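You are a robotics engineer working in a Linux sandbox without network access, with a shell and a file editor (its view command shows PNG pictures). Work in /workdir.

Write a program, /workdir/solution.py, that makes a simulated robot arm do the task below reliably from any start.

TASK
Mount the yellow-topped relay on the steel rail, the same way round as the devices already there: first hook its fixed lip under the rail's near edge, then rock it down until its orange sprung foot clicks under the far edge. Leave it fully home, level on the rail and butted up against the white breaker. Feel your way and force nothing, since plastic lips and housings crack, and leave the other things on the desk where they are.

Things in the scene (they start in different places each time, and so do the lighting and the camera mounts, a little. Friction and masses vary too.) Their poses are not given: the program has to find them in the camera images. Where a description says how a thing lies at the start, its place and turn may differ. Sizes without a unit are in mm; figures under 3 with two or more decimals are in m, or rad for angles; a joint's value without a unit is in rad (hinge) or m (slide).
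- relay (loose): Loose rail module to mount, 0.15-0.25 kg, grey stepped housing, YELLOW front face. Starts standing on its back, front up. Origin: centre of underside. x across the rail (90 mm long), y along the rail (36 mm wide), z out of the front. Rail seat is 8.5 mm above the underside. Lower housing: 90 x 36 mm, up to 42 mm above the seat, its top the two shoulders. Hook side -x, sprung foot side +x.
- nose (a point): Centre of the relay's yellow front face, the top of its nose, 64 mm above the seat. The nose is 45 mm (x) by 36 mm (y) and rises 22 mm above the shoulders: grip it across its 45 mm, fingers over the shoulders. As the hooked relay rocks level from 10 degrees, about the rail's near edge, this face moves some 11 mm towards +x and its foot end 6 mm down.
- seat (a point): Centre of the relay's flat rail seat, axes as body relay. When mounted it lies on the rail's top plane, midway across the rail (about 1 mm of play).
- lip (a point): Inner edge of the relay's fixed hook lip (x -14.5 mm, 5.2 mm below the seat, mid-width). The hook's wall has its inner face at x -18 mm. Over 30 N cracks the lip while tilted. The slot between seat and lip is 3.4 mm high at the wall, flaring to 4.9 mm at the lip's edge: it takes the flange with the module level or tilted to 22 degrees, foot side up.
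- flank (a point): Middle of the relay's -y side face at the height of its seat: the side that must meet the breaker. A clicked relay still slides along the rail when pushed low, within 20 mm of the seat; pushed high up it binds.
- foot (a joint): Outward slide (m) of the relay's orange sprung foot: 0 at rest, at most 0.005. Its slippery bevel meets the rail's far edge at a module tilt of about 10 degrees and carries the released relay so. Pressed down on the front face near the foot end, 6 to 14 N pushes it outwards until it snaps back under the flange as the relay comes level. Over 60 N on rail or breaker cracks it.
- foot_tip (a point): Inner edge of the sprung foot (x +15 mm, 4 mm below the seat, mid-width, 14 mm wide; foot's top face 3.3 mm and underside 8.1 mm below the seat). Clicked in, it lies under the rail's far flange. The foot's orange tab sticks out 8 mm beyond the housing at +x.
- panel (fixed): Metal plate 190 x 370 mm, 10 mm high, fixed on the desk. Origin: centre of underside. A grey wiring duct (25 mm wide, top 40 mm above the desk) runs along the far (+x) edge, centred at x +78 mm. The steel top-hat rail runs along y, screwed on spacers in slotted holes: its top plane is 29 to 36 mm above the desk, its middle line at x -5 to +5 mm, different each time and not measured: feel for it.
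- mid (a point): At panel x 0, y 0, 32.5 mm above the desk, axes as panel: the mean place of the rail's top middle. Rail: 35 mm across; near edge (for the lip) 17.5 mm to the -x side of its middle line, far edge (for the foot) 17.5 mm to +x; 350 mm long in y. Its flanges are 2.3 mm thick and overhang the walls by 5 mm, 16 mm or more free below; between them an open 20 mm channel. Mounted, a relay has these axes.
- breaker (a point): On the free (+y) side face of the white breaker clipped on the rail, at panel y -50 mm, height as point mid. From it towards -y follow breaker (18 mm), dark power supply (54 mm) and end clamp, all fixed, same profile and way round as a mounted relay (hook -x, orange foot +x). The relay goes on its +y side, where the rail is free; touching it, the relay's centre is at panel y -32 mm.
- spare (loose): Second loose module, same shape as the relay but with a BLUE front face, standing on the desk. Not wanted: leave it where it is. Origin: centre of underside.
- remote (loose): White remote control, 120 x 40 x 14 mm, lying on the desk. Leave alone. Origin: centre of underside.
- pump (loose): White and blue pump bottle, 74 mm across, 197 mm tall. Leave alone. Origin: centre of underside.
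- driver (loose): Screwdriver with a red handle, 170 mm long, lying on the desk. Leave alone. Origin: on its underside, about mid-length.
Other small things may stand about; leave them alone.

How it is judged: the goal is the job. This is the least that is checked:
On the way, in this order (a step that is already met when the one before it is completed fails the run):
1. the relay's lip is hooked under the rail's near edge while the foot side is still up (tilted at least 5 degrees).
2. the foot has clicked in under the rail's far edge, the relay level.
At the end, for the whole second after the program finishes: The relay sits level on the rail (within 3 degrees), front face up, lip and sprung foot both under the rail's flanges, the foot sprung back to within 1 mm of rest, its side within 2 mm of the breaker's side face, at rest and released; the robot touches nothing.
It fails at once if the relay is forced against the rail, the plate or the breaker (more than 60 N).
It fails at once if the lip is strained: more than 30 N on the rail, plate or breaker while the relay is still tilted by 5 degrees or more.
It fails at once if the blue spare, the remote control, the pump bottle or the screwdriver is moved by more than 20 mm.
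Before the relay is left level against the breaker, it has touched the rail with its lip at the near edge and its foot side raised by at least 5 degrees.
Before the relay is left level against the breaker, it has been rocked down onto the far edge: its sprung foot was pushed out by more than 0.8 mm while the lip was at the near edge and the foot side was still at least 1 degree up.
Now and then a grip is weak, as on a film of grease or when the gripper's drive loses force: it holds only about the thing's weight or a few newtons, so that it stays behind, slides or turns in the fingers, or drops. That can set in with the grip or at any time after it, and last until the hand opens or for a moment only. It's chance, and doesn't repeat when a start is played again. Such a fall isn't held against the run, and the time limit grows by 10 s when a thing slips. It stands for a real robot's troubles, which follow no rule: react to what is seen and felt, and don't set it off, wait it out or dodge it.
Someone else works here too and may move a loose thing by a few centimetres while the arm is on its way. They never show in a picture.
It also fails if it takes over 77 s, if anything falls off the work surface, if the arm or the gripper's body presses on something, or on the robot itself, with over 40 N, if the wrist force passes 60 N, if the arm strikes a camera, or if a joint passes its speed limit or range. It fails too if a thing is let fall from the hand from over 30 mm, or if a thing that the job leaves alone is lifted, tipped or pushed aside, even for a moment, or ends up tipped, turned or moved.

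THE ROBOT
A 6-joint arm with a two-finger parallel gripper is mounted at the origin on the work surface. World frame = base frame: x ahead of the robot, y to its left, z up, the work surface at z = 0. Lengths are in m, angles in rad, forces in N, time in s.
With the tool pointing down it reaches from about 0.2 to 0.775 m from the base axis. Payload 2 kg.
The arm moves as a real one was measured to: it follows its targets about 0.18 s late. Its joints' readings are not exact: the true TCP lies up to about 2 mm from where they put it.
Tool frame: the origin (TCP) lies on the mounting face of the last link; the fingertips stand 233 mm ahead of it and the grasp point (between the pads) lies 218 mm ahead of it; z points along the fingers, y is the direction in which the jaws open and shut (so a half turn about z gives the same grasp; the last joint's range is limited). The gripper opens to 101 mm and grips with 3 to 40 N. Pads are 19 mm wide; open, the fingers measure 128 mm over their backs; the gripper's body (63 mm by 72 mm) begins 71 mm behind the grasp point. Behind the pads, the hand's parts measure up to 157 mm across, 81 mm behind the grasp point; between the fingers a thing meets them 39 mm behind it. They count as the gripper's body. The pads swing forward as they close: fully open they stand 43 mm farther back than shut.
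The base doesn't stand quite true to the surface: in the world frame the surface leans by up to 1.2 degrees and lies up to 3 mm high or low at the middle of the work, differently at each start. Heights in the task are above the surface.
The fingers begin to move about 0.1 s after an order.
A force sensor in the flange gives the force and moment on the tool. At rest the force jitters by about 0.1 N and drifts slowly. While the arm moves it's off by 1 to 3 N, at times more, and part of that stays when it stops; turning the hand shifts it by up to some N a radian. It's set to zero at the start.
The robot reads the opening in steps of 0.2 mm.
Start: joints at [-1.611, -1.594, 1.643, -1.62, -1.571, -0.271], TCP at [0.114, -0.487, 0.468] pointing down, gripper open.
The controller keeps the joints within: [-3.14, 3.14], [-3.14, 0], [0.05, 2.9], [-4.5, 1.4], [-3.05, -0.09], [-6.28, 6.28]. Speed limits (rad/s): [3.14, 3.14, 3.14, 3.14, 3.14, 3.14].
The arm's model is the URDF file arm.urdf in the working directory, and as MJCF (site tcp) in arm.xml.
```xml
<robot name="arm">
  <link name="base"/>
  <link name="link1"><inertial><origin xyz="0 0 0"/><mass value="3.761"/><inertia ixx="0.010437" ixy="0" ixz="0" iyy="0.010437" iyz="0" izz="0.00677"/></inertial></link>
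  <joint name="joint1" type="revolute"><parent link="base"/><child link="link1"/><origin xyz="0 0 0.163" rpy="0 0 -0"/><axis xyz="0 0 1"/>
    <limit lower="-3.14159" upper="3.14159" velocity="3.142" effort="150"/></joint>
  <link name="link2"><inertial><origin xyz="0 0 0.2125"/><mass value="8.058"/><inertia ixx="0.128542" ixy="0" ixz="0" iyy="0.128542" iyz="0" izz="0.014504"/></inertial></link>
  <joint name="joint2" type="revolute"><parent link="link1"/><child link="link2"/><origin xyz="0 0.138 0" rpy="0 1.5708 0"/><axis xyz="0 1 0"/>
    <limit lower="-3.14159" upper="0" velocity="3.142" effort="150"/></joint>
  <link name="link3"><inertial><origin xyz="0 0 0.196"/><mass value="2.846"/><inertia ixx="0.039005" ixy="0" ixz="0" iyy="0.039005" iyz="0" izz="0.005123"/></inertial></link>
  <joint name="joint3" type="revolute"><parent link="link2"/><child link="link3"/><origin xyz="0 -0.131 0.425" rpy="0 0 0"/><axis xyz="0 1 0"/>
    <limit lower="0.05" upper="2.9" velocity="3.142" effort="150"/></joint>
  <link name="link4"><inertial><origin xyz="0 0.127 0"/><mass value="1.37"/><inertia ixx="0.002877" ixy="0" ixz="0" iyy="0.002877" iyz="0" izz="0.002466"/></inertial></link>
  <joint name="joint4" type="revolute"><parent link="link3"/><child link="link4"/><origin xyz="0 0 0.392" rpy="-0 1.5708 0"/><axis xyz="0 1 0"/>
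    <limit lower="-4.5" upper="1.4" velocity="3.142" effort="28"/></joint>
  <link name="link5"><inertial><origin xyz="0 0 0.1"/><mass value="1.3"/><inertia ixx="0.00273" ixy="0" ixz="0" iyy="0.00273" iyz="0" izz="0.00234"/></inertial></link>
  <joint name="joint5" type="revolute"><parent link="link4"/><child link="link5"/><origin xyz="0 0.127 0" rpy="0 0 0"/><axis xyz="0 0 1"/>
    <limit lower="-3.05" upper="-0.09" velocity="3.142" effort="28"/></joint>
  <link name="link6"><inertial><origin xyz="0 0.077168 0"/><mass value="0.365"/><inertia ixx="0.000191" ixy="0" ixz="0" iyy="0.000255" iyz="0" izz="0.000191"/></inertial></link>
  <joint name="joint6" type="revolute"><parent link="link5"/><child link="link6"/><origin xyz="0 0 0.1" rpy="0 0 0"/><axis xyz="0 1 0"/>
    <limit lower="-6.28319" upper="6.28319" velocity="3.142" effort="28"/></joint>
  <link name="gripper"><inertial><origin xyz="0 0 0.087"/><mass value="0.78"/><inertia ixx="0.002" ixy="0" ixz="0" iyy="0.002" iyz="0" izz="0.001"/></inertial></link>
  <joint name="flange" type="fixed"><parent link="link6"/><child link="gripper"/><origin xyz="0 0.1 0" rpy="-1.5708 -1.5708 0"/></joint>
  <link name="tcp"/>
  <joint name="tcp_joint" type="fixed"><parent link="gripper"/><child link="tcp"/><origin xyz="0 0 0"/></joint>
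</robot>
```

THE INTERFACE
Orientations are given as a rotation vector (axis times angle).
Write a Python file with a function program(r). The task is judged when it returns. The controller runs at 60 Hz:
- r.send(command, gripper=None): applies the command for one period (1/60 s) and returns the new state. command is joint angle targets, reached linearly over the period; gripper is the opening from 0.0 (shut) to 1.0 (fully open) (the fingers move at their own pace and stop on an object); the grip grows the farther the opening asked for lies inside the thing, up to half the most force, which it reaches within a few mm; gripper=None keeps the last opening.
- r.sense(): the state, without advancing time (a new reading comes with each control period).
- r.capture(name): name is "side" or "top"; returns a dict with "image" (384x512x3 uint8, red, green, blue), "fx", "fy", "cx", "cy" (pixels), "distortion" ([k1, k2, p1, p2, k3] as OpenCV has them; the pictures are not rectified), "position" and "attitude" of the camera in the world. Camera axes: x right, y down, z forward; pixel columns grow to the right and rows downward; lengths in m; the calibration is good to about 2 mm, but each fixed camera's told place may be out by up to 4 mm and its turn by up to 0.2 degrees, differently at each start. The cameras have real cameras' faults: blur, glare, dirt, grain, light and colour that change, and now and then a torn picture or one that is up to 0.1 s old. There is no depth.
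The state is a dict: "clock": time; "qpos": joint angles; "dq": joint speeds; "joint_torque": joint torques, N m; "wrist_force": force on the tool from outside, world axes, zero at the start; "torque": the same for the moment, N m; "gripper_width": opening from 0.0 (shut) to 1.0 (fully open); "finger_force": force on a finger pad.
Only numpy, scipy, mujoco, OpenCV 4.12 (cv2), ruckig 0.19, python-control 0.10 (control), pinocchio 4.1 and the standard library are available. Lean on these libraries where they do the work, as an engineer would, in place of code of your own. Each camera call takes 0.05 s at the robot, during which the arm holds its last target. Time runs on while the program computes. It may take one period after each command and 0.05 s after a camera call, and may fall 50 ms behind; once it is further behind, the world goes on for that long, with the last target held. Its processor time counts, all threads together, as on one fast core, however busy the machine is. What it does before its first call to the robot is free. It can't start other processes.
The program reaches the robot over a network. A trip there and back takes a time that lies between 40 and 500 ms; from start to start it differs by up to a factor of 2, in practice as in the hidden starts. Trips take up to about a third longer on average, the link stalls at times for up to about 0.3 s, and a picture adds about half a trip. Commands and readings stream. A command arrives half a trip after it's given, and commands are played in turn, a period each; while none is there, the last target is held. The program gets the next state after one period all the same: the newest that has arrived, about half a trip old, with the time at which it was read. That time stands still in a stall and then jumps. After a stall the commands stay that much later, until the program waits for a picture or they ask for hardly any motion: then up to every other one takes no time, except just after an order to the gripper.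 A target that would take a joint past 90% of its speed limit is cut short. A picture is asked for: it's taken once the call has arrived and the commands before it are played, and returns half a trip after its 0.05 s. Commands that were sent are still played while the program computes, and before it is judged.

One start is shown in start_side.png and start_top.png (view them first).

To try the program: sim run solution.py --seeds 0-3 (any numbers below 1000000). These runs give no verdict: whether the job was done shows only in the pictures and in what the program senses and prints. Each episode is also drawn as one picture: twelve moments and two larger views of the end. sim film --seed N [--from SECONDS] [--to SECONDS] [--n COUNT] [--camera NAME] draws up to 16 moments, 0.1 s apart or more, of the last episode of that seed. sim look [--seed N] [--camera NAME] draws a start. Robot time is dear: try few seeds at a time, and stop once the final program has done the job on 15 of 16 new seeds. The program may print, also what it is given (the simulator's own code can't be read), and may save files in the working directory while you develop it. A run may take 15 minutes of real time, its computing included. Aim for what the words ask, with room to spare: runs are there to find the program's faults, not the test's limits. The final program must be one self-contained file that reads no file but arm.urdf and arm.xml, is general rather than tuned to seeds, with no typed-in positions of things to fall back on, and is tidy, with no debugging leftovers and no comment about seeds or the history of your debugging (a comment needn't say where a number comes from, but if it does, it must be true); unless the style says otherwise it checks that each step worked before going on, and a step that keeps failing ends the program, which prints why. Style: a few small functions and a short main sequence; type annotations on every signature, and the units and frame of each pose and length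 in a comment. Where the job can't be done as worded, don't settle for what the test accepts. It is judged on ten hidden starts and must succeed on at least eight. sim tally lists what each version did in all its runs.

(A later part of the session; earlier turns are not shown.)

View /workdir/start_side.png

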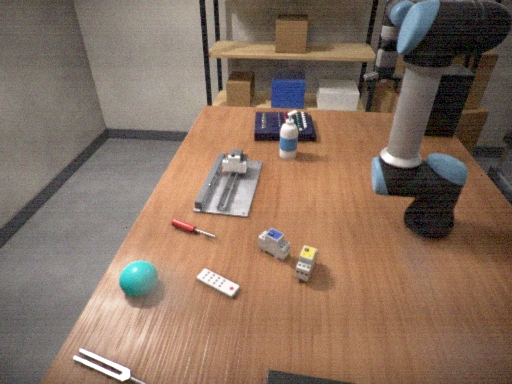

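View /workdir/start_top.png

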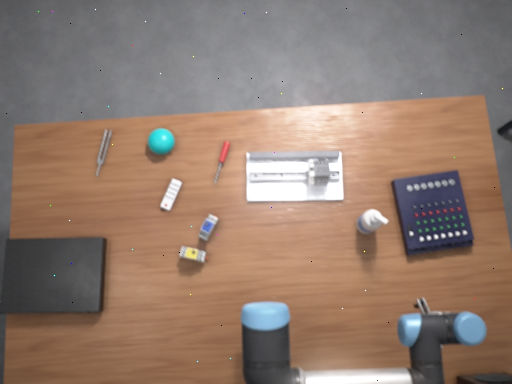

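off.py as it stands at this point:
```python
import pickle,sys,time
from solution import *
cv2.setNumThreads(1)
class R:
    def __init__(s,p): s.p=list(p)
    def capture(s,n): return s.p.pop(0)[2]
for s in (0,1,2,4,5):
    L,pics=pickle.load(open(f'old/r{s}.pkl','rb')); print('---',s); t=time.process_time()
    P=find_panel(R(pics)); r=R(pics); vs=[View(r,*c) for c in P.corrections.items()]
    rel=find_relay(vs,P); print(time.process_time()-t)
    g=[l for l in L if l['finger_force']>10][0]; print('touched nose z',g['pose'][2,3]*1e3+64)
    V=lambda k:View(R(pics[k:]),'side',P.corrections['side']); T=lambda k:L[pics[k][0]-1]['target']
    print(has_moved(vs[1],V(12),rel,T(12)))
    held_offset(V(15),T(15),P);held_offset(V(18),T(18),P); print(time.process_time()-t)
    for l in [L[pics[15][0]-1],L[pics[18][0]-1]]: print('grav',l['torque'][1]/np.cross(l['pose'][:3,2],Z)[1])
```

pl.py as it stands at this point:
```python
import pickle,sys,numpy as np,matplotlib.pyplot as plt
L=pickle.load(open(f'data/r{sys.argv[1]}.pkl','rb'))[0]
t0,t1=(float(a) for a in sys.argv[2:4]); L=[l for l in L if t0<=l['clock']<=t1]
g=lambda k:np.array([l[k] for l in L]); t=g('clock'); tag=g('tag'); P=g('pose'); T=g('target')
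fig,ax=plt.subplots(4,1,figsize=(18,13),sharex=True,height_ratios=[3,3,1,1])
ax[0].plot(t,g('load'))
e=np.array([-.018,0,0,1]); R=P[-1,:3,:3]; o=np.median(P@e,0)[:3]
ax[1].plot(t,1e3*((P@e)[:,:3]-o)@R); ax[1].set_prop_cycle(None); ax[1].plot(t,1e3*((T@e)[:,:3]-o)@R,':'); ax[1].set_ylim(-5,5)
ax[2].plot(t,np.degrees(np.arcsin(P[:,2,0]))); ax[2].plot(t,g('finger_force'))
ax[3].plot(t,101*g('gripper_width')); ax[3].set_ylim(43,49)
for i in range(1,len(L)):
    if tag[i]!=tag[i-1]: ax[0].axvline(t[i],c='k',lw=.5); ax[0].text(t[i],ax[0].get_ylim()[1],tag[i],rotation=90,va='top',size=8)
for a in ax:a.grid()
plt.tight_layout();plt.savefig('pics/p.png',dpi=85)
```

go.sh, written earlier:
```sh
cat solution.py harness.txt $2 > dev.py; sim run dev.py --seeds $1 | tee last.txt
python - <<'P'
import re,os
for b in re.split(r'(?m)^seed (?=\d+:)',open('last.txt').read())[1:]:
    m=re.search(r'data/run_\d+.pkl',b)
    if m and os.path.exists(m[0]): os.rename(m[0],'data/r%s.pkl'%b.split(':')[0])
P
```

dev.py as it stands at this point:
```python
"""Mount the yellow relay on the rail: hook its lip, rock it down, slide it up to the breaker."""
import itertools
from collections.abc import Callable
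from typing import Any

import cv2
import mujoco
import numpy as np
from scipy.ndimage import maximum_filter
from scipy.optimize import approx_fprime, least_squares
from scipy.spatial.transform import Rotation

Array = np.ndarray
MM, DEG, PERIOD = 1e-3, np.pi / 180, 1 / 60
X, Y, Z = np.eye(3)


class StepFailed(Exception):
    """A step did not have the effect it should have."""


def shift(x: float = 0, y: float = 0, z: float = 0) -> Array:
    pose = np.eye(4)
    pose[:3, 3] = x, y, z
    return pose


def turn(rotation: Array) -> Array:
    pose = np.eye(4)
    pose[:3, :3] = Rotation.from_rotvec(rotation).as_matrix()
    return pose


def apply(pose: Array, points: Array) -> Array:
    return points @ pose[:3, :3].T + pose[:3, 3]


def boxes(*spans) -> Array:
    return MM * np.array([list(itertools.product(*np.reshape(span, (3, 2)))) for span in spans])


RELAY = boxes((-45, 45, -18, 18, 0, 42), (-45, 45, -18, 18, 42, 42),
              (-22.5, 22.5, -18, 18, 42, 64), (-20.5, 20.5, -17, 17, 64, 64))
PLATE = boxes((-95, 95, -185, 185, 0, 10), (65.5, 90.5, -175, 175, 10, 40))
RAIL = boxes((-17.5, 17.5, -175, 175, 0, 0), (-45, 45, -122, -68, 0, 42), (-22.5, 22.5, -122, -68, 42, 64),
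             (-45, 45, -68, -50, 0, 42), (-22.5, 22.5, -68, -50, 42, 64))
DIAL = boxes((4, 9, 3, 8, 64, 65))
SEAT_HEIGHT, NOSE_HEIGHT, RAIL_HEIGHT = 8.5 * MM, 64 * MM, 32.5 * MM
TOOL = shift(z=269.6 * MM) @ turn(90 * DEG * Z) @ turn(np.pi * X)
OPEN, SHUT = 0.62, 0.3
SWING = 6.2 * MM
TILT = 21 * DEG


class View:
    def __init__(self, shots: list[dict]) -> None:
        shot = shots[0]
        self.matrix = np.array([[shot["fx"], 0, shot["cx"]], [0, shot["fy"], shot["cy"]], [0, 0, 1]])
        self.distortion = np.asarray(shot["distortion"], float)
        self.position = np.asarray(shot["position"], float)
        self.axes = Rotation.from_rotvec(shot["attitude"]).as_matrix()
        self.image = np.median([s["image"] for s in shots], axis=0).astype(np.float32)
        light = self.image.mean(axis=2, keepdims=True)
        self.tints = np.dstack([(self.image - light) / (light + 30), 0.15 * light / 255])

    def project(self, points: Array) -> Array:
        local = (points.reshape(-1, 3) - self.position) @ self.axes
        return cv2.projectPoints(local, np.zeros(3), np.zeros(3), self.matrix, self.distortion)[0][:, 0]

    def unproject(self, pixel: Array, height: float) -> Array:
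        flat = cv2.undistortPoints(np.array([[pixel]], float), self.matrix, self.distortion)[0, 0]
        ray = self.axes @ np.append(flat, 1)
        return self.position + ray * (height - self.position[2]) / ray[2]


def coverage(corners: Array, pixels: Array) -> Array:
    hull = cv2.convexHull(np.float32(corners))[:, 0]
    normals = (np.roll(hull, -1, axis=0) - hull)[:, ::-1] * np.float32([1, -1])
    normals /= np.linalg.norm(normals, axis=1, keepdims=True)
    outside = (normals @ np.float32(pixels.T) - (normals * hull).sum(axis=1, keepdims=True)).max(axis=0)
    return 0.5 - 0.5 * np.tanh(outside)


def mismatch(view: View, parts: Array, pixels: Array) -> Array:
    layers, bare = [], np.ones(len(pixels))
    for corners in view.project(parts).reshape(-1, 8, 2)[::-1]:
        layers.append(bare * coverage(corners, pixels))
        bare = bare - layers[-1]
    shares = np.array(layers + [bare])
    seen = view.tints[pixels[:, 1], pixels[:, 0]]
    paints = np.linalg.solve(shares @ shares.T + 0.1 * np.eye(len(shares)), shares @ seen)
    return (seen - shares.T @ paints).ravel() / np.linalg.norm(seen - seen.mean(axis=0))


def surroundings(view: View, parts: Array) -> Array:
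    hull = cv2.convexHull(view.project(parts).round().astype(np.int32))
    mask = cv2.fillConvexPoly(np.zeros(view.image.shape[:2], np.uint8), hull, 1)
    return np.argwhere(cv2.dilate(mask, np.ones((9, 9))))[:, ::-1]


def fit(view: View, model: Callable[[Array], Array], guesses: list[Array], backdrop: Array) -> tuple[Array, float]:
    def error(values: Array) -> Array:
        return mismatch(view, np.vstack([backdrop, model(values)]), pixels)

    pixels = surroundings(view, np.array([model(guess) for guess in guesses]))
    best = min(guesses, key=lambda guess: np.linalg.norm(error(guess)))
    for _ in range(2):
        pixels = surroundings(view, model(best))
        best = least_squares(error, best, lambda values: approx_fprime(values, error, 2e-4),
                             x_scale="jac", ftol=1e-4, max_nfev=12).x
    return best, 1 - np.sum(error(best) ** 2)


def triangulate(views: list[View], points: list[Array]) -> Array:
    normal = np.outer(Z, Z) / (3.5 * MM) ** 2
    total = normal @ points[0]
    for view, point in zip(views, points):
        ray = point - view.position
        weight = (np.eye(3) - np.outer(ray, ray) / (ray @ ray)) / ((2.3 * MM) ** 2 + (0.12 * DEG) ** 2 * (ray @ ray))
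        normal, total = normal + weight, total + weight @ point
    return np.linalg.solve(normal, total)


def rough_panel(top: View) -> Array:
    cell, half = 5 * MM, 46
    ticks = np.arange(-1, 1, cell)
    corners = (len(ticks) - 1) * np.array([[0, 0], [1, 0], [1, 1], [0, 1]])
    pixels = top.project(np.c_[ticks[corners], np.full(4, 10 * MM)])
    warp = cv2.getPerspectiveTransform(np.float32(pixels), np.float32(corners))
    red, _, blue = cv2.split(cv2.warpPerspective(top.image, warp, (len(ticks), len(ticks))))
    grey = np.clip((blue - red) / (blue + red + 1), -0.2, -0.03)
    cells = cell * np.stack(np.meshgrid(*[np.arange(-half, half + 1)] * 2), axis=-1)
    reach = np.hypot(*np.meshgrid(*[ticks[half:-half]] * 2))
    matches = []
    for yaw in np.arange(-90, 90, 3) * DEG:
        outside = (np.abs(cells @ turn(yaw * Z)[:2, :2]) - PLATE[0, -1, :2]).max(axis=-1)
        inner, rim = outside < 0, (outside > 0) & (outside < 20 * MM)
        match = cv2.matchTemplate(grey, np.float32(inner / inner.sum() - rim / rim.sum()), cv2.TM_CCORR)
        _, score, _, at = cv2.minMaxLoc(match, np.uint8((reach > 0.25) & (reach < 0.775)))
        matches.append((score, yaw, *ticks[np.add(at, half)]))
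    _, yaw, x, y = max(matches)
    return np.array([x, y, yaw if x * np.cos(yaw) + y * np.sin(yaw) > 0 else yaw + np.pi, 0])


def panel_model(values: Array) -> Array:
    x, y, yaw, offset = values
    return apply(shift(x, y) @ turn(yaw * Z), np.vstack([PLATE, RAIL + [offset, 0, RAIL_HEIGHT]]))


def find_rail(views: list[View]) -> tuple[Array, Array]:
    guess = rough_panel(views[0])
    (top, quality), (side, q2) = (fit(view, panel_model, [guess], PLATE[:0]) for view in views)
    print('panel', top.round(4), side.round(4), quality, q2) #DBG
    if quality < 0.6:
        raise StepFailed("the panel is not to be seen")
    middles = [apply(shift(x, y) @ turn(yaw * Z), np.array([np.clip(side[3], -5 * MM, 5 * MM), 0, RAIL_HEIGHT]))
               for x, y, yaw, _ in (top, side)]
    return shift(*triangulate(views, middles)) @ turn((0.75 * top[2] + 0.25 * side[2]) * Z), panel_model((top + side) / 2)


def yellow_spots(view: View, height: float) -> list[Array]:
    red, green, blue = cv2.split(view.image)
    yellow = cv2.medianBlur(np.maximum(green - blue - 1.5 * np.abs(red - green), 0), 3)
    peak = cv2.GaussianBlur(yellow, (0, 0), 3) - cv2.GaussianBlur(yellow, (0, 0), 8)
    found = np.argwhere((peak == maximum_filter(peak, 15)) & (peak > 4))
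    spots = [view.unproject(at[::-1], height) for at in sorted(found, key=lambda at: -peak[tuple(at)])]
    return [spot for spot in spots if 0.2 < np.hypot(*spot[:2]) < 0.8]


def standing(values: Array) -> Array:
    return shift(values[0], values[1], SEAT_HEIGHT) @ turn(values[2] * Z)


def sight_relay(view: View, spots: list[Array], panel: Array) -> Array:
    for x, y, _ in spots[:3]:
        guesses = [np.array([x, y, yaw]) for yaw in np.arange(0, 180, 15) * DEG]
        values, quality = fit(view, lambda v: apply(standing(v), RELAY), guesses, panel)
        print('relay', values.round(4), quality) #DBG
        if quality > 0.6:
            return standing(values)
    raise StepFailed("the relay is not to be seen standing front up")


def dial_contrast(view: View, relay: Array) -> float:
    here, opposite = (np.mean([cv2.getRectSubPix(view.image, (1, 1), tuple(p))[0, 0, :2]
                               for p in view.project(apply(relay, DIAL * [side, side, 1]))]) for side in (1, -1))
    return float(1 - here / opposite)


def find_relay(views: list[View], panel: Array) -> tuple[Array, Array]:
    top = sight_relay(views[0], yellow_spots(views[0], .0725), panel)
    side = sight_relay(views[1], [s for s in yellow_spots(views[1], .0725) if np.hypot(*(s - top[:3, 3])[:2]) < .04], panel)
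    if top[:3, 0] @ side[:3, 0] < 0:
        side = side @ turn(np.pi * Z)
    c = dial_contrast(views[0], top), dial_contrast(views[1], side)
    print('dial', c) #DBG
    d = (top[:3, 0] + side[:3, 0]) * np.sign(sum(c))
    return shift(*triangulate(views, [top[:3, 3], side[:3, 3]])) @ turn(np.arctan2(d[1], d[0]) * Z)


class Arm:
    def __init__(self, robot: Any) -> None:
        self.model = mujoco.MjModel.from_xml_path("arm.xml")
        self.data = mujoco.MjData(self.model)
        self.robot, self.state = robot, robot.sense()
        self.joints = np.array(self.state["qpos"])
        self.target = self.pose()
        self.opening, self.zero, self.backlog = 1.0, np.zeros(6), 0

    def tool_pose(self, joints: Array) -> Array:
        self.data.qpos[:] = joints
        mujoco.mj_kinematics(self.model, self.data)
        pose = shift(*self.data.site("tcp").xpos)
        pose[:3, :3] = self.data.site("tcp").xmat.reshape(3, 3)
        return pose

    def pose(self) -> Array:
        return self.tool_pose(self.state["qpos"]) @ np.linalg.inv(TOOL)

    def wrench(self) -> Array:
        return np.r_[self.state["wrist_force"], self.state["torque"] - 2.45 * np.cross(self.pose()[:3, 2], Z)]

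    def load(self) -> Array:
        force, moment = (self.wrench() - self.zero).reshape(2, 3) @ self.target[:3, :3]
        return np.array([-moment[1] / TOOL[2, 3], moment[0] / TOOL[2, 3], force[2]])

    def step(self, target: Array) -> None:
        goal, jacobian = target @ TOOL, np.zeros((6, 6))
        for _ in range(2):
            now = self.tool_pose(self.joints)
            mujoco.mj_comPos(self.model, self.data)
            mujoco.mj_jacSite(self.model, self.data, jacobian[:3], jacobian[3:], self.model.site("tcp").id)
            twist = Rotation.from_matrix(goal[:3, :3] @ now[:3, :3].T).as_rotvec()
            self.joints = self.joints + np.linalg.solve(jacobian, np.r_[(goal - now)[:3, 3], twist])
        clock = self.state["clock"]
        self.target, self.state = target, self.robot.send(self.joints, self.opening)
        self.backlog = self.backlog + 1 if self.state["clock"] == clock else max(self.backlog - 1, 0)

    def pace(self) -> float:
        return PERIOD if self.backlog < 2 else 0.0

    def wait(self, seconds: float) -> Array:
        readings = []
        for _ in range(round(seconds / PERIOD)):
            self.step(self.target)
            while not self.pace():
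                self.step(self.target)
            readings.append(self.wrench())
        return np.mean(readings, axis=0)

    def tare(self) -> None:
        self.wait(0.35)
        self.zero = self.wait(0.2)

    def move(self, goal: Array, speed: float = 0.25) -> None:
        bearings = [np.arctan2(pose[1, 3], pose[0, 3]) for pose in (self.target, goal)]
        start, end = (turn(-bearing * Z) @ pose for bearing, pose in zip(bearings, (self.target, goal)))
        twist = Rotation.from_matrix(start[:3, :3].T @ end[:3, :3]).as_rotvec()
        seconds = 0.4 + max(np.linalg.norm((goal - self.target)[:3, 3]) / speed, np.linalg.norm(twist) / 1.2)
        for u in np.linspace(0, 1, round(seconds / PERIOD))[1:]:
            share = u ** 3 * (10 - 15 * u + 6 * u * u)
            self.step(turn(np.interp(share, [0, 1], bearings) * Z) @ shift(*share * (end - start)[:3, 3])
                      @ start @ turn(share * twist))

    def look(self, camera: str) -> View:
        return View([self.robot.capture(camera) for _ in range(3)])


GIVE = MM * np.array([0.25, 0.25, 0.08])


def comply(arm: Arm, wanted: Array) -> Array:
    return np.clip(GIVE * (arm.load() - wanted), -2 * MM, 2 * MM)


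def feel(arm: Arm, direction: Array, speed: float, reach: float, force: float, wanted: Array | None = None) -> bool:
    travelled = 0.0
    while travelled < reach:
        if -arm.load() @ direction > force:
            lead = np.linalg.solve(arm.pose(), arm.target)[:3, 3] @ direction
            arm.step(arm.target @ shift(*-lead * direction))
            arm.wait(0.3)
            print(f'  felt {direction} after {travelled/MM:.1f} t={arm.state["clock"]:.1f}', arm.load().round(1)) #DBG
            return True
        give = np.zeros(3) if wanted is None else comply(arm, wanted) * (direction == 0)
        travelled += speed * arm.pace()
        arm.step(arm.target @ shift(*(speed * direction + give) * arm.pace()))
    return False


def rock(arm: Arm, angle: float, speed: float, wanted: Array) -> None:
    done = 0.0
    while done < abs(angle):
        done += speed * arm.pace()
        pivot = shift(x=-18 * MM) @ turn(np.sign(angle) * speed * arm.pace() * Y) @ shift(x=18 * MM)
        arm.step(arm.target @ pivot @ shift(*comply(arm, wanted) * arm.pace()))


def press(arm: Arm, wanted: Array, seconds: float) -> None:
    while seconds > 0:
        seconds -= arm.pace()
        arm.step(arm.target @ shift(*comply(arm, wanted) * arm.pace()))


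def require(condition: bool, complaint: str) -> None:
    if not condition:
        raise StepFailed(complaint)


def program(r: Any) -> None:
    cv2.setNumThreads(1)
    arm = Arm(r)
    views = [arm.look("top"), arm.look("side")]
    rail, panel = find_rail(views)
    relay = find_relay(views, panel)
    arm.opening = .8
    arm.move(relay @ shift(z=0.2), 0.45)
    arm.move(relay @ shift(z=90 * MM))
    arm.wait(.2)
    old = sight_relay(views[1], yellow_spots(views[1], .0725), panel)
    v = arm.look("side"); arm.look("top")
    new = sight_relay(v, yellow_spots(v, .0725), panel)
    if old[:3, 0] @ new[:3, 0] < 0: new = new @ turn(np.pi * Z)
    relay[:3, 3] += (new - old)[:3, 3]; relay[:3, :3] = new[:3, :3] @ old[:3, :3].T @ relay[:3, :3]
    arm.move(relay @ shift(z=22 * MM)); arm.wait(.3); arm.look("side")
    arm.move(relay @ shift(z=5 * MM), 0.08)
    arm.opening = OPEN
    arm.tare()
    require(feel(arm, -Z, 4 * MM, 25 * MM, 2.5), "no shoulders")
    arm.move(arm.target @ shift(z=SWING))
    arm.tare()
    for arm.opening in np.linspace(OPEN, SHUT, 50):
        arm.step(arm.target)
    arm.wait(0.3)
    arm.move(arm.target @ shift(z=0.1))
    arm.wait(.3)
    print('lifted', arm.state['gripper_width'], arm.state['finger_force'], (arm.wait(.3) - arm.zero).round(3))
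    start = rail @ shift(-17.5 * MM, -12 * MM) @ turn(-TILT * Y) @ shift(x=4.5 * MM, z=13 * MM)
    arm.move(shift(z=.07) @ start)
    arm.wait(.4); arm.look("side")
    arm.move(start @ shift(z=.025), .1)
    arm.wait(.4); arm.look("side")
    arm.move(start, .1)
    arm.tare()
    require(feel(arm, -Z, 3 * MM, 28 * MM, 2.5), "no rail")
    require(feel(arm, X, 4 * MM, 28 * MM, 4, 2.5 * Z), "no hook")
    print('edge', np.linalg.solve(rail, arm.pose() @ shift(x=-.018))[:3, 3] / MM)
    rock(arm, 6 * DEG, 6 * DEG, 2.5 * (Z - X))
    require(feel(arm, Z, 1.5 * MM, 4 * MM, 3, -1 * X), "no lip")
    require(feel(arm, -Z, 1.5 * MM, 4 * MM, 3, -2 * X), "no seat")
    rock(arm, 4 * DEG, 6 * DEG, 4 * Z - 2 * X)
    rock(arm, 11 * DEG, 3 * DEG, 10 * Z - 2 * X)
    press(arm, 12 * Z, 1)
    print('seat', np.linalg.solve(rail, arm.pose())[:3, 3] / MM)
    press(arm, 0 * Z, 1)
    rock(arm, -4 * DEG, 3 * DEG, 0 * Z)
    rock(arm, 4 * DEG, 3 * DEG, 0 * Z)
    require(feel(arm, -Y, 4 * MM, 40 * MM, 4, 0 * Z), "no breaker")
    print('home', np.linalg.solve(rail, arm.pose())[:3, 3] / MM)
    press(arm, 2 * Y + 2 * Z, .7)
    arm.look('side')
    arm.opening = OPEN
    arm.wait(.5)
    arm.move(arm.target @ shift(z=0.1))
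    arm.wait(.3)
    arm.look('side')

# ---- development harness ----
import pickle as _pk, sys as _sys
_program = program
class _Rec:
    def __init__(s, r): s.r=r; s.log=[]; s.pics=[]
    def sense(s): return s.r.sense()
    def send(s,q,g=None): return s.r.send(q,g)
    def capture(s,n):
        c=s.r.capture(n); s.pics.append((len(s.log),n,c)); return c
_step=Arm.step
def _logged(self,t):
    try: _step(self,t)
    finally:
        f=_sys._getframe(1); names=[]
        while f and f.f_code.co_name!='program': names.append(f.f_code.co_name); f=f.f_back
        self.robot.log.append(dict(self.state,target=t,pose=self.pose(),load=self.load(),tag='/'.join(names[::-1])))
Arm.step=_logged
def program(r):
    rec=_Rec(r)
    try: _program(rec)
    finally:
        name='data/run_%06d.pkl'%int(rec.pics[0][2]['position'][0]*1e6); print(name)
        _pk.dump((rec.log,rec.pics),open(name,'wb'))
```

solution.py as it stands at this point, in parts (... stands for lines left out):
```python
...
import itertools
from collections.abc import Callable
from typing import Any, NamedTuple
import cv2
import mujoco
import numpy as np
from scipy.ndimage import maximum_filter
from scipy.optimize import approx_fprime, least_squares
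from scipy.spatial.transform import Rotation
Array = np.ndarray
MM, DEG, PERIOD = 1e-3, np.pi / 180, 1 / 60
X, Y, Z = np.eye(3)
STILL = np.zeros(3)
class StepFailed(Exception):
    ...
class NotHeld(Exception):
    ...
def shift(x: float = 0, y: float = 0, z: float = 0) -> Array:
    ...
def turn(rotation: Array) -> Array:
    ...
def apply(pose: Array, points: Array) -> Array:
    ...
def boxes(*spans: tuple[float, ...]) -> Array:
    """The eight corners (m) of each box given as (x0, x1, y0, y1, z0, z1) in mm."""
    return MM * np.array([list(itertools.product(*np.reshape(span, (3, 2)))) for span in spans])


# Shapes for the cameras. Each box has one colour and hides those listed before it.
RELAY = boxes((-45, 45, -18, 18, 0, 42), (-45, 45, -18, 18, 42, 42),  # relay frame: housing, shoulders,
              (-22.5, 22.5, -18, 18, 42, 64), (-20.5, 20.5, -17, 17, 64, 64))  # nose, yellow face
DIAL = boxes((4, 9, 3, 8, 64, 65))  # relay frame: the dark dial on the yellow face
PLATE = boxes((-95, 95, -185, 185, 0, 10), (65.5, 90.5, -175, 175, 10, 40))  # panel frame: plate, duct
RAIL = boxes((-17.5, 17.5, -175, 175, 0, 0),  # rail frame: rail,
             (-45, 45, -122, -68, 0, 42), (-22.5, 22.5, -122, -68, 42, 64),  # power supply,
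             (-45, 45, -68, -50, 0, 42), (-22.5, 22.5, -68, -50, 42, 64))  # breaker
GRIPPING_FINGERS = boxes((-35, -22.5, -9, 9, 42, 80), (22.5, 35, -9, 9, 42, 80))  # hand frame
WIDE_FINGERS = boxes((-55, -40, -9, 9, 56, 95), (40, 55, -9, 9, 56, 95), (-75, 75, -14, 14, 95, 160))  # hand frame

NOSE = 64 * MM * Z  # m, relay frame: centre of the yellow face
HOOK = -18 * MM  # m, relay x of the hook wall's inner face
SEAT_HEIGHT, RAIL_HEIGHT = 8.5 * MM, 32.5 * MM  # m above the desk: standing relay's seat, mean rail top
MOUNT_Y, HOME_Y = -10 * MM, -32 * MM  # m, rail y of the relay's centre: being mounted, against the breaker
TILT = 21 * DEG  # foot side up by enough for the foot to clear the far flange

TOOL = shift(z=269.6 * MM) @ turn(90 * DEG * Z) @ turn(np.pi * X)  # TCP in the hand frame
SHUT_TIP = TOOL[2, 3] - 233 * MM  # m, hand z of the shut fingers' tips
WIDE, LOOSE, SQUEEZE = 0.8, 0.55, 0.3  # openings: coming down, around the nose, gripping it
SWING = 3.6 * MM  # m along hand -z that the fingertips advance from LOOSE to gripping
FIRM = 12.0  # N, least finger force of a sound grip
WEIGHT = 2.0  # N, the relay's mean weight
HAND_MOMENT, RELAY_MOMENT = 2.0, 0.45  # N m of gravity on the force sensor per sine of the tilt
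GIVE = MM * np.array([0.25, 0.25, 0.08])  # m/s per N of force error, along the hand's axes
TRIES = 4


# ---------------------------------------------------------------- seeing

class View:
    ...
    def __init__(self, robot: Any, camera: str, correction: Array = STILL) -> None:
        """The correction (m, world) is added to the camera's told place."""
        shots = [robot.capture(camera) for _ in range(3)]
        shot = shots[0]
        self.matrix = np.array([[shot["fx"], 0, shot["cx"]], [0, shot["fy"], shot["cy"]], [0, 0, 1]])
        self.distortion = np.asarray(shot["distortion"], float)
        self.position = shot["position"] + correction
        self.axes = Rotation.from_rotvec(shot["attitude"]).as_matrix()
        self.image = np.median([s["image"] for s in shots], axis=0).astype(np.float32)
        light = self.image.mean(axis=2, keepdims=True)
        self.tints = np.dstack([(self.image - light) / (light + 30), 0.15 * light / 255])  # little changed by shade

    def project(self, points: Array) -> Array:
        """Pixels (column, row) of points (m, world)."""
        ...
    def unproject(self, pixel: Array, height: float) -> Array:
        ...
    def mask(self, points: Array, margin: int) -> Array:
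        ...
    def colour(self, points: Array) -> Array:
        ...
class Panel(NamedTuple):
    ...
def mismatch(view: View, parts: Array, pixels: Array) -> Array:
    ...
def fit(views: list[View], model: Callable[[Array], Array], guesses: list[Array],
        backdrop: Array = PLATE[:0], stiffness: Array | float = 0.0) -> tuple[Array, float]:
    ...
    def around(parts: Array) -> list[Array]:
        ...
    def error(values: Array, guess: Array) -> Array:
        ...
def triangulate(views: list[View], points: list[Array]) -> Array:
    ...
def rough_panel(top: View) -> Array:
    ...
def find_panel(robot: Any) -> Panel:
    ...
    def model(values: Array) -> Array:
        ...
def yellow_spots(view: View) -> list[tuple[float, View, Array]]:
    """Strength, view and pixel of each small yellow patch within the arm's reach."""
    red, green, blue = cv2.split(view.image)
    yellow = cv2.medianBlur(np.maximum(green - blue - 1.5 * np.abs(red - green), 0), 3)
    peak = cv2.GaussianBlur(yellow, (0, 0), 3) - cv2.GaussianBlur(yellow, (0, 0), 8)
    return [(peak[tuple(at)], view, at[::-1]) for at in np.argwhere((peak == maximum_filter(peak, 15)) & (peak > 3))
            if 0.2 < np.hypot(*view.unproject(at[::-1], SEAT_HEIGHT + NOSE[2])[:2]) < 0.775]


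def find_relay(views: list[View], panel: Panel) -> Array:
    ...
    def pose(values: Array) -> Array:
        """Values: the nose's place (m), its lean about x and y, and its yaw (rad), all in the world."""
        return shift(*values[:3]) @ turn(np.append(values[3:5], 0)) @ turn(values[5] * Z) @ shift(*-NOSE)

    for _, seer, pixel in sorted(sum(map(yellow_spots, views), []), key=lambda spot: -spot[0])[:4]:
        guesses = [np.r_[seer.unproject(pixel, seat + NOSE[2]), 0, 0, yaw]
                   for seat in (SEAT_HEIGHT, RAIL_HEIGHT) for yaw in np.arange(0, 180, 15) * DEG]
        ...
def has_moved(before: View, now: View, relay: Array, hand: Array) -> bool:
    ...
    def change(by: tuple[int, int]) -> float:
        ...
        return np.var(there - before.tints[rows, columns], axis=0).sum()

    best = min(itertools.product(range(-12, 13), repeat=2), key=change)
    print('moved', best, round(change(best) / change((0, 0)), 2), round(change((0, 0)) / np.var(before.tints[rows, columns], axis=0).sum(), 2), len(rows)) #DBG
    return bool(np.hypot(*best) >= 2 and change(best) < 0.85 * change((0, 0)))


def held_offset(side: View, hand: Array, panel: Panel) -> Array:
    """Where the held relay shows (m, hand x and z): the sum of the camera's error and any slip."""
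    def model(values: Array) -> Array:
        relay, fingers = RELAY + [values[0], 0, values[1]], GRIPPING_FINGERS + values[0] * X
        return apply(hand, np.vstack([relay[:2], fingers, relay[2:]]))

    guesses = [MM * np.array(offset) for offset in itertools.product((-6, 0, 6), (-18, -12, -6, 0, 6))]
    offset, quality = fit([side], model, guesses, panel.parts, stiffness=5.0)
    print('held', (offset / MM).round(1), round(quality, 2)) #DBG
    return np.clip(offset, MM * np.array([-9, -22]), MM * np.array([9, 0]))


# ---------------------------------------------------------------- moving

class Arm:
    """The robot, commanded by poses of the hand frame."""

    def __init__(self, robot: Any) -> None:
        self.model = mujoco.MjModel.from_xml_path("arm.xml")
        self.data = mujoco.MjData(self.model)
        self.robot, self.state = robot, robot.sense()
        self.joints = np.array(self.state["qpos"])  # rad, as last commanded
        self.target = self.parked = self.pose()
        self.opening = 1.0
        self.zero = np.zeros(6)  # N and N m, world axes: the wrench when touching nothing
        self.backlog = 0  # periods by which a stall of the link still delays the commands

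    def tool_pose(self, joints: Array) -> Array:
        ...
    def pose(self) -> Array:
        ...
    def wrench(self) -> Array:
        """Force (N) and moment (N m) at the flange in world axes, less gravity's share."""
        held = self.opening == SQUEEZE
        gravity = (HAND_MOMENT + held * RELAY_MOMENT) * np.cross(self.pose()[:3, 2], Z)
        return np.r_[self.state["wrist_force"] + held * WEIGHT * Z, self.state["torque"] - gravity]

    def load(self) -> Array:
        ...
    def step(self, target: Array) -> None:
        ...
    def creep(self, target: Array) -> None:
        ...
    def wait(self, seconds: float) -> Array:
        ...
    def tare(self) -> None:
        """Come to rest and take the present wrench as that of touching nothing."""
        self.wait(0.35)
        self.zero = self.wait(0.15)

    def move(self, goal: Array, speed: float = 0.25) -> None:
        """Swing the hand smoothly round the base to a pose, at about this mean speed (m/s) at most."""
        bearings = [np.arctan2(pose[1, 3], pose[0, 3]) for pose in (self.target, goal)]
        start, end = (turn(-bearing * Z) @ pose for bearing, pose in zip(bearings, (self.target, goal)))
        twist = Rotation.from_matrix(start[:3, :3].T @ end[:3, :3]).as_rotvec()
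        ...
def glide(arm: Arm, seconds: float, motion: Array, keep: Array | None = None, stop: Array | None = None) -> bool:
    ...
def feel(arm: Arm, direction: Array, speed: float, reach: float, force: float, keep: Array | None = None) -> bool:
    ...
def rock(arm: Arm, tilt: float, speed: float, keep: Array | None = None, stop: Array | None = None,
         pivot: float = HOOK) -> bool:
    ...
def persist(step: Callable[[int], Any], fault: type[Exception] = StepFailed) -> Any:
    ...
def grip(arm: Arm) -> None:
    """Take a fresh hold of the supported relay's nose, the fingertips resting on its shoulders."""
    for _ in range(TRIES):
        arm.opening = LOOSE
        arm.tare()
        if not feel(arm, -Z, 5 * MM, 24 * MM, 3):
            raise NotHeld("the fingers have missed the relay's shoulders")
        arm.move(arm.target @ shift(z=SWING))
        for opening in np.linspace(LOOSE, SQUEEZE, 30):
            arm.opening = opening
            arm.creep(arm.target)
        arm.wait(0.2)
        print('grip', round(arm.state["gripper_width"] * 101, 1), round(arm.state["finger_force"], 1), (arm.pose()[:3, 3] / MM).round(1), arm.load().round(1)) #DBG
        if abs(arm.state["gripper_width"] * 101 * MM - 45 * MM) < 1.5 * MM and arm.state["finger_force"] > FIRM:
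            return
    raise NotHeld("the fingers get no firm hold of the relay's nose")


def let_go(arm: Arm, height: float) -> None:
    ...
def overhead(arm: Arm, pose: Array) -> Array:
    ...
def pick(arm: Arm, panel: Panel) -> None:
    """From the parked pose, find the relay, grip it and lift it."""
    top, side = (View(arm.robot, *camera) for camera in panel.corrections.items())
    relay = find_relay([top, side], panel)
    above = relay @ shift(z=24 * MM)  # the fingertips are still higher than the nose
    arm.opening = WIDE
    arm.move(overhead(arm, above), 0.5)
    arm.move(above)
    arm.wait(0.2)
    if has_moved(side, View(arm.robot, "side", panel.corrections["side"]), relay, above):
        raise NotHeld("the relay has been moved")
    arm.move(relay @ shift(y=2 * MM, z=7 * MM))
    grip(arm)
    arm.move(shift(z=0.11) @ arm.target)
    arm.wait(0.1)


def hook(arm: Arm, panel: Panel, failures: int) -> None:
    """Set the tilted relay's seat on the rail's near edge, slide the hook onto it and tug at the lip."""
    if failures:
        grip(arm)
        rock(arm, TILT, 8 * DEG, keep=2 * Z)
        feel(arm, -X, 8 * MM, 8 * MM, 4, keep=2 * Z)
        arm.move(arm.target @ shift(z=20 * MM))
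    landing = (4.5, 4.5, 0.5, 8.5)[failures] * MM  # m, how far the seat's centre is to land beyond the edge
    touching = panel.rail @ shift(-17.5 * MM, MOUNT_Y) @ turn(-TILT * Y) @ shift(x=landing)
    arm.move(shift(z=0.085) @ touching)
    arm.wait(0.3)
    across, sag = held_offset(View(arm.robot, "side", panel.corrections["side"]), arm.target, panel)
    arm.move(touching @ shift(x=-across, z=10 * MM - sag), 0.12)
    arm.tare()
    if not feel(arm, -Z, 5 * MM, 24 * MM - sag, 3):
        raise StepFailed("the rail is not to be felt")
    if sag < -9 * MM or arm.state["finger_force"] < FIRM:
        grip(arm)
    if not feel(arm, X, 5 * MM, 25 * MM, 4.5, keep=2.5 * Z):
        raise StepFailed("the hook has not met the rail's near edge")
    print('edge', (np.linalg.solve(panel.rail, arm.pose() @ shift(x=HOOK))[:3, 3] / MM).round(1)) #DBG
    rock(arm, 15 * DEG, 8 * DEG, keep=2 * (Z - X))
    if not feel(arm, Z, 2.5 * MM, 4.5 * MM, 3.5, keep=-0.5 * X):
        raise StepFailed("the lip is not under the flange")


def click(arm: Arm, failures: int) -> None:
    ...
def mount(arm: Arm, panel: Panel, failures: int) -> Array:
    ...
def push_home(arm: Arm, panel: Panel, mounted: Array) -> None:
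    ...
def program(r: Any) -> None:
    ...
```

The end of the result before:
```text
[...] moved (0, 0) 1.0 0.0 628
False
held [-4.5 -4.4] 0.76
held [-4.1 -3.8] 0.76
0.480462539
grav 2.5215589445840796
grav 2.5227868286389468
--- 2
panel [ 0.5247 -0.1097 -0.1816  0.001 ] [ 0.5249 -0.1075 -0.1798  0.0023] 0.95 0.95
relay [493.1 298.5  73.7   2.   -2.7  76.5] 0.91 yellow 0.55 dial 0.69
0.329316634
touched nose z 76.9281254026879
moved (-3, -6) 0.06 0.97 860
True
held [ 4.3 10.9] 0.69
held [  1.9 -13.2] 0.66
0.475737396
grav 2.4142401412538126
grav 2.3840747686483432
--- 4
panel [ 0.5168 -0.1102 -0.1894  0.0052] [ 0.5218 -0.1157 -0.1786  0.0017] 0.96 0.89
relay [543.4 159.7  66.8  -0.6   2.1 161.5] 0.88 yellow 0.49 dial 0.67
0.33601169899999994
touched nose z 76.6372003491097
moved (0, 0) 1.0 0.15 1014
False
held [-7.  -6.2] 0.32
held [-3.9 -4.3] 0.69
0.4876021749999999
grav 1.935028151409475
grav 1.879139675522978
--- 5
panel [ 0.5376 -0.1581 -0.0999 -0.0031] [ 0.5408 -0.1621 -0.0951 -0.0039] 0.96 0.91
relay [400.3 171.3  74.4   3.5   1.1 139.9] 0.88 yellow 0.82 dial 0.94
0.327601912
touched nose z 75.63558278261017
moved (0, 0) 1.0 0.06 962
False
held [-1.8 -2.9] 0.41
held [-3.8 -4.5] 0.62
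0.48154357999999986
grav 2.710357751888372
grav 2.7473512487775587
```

```bash
cd /workdir; python - <<'E'
s=open('solution.py').read()
def rep(a,b):
    global s
    assert s.count(a)==1,a
    s=s.replace(a,b)
a=s.index('def held_offset'); b=s.index('# ---------------------------------------------------------------- moving')
s=s[:a]+'''def held_offset(side: View, hand: Array) -> Array:
    """Where the held relay's yellow face shows (m, hand x and z): the camera's error plus any slip."""
    yellow = side.yellow * side.mask(apply(hand, RELAY[2]), 5)
    if yellow.max() < 8:
        return np.zeros(2)
    seen = np.argwhere(yellow > 0.35 * yellow.max()).mean(axis=0)[::-1]
    centre, *neighbours = side.project(apply(hand, NOSE + MM * np.array([STILL, X, Z])))
    offset = np.linalg.solve((neighbours - centre).T, seen - centre)
    print('held', offset.round(1), yellow.max(), (yellow > 0.35 * yellow.max()).sum()) #DBG
    return MM * np.clip(offset, [-9, -22], [9, 0])


'''+s[b:]
rep('''    red, green, blue = cv2.split(view.image)
    yellow = cv2.medianBlur(np.maximum(green - blue - 1.5 * np.abs(red - green), 0), 3)
    peak = cv2.GaussianBlur(yellow, (0, 0), 3) - cv2.GaussianBlur(yellow, (0, 0), 8)
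''','''    peak = cv2.GaussianBlur(view.yellow, (0, 0), 3) - cv2.GaussianBlur(view.yellow, (0, 0), 8)
''')
rep('''# little changed by shade
''','''# little changed by shade
        red, green, blue = cv2.split(self.image)
        self.yellow = cv2.medianBlur(np.maximum(green - blue - 1.5 * np.abs(red - green), 0), 3)
''')
rep('''GRIPPING_FINGERS = boxes((-35, -22.5, -9, 9, 42, 80), (22.5, 35, -9, 9, 42, 80))  # hand frame
''','')
rep('arm.target, panel)','arm.target)')
rep('[2, 2, 8,','[2, 2, 20,')
rep('for seat in (SEAT_HEIGHT, RAIL_HEIGHT) for','for seat in np.linspace(SEAT_HEIGHT, RAIL_HEIGHT, 3) for')
rep('shift(y=2 * MM, z=7 * MM)','shift(y=2 * MM, z=11 * MM)')
rep('5 * MM, 24 * MM, 3)','5 * MM, 26 * MM, 3)')
rep('''WEIGHT = 2.0  # N, the relay's mean weight
HAND_MOMENT, RELAY_MOMENT = 2.0, 0.45  # N m of gravity on the force sensor per sine of the tilt
''','''WEIGHT, LEVER = 2.0, 0.235  # the relay's mean weight (N) and its distance from the flange (m)
''')
rep('(HAND_MOMENT + held * RELAY_MOMENT)','(self.heft + held * WEIGHT * LEVER)')
rep('''        self.backlog = 0 ''','''        self.heft = 2.0  # N m of moment read per sine of the empty hand's tilt; refined by tare
        self.backlog = 0 ''')
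rep('''        self.zero = self.wait(0.15)
''','''        self.zero = self.wait(0.15)
        tilt = np.cross(self.pose()[:3, 2], Z)
        if np.linalg.norm(tilt) > 12 * DEG:
            excess = self.zero[3:] @ tilt / (tilt @ tilt)
            self.heft += excess
            self.zero[3:] -= excess * tilt
''')
open('solution.py','w').write(s)
E
sed -i 's/,P);held/);held/; s/T(18),P)/T(18))/' off.py; OMP_NUM_THREADS=1 python off.py | grep -E "held|relay|---"
python - <<'E'
s=open('harness.txt').read()
s=s.replace("    try: _program(rec)\n","    try:\n        _program(rec); print('t_end',r.sense()['clock']); [rec.capture('side') for _ in range(3)]\n")
open('harness.txt','w').write(s)
E
sh go.sh 2-3; python pl.py 3 5 70
```

View /workdir/pics/p.png

```text
--- 0
relay [548.6 236.6  73.8   2.    2.  137.9] 0.86 yellow 0.62 dial 1.27
held [-1.8 -5. ] 100.5 76
held [-3.1 -3.6] 103.0 74
--- 1
relay [432.  255.8  73.5   1.2   3.3  99.4] 0.91 yellow 0.60 dial 0.76
held [-4.6 -4.2] 78.5 54
held [-5.1 -4.4] 81.5 49
--- 2
relay [493.2 298.5  73.5   2.1  -2.6  76.6] 0.91 yellow 0.55 dial 0.69
held [  1.9 -15.3] 57.5 47
held [  3.  -13.9] 65.5 55
--- 4
relay [ 5.434e+02  1.598e+02  6.740e+01 -5.000e-01  2.000e+00  1.615e+02] 0.88 yellow 0.49 dial 0.67
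held [-5.  -7.3] 17.5 31
held [ 1.9 -7.3] 9.0 11
--- 5
relay [400.3 171.3  74.1   3.4   1.2 139.9] 0.88 yellow 0.81 dial 0.94
held [-2.8 -1.1] 61.0 54
held [-1.3 -1.6] 68.0 51
seed 2: ran (57.53 s, 0.36 s of it while the program computed)
  peaks (forces smoothed over 0.04 s; joint_speed as a share of its limit): {'wrist_N': 18.83, 'joint_speed': 0.62}; upsets: ['relay was moved 19 mm at 4.7 s']
  printed:
    panel [ 0.5247 -0.1097 -0.1816  0.001 ] [ 0.5249 -0.1075 -0.1798  0.0023] 0.95 0.95
    relay [493.1 298.5  73.5   2.   -2.6  76.1] 0.91 yellow 0.56 dial 0.68
    moved (-3, -6) 0.05 1.19 665
    Trying again: the relay has been moved.
    relay [509.9 289.2  73.4   3.   -3.6  78. ] 0.85 yellow 0.56 dial 0.70
    moved (0, 0) 1.0 0.01 638
      stop [0. 0. 3.] after 2.6s t=18.4 [0.7 1.2 4.3]
    grip 44.9 18.5 [508.3 289.7  12.9] [-0.6  0.5  4.9]
    held [ -0.1 -11.9] 64.0 47
      stop [0. 0. 3.] after 4.0s t=29.4 [-2.2 -0.3  8.3]
      stop [0. 0. 3.] after 1.1s t=31.6 [-1.5  0.5  5. ]
    grip 44.9 17.9 [ 511.4 -117.    35.9] [-0.2  0.3  6.9]
      stop [-4.5 -0.  -0. ] after 2.2s t=35.4 [-5.8  0.2  6.3]
    edge [-22.4 -10.    0.5]
      stop [-0.  -0.  -3.5] after 1.1s t=37.4 [-0.8  0.2 -1. ]
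      stop [0. 0. 2.] after 0.9s t=38.8 [-0.4  0.3  4.4]
      stop [-0. -0. -4.] after 1.1s t=45.3 [ 0.2  0.  -2.4]
    latched True 3.4
      stop [-0.          6.76148078  1.81173332] after 5.3s t=54.3 [-1.2  7.3  4.2]
    short -4.3
    The relay is latched on the rail and against the breaker.
    t_end 55.7667
    data/run_209877.pkl
seed 3: ran (49.63 s, 0.39 s of it while the program computed)
  peaks (forces smoothed over 0.04 s; joint_speed as a share of its limit): {'wrist_N': 13.84, 'joint_speed': 0.5}; upsets: ['relay was moved 25 mm at 3.6 s']
  printed:
    panel [ 0.4774 -0.0656  0.0376 -0.0063] [ 0.478  -0.0648  0.0349 -0.0049] 0.95 0.92
    relay [570.9 264.1  70.3   2.7  -1.6  33. ] 0.9 yellow 0.59 dial 0.78
    moved (6, 3) 0.03 1.45 1189
    Trying again: the relay has been moved.
    relay [558.  285.2  70.1   3.6  -1.8  33.3] 0.9 yellow 0.59 dial 0.81
    moved (0, 0) 1.0 0.11 1185
      stop [0. 0. 3.] after 2.8s t=18.0 [-0.3  0.3  2.8]
    grip 44.7 19.0 [557.3 287.    8.4] [-0.2  0.1  4.7]
    held [-8.  -3.7] 25.5 37
      stop [0. 0. 3.] after 3.9s t=28.2 [-1.5  0.2  5.9]
      stop [-4.5 -0.  -0. ] after 1.1s t=29.5 [-4.4 -0.   5.6]
    edge [-17.3 -10.1  -5. ]
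      stop [-0.  -0.  -3.5] after 1.0s t=31.6 [-0.7  0.1 -1.7]
      stop [0. 0. 2.] after 0.8s t=32.6 [-1.   0.1  3.9]
      stop [-0. -0. -4.] after 0.9s t=38.6 [ 2.1 -1.4 -1.7]
    latched True 2.8
      stop [-0.          6.76148078  1.81173332] after 4.4s t=46.4 [-1.8  7.2  5.2]
    short 2.5
    The relay is latched on the rail and against the breaker.
    t_end 47.9083
    data/run_193975.pkl
seed 2 drawn, picture: /workdir/pics/film_16_2.png
seed 3 drawn, picture: /workdir/pics/film_16_3.png
2 run
```

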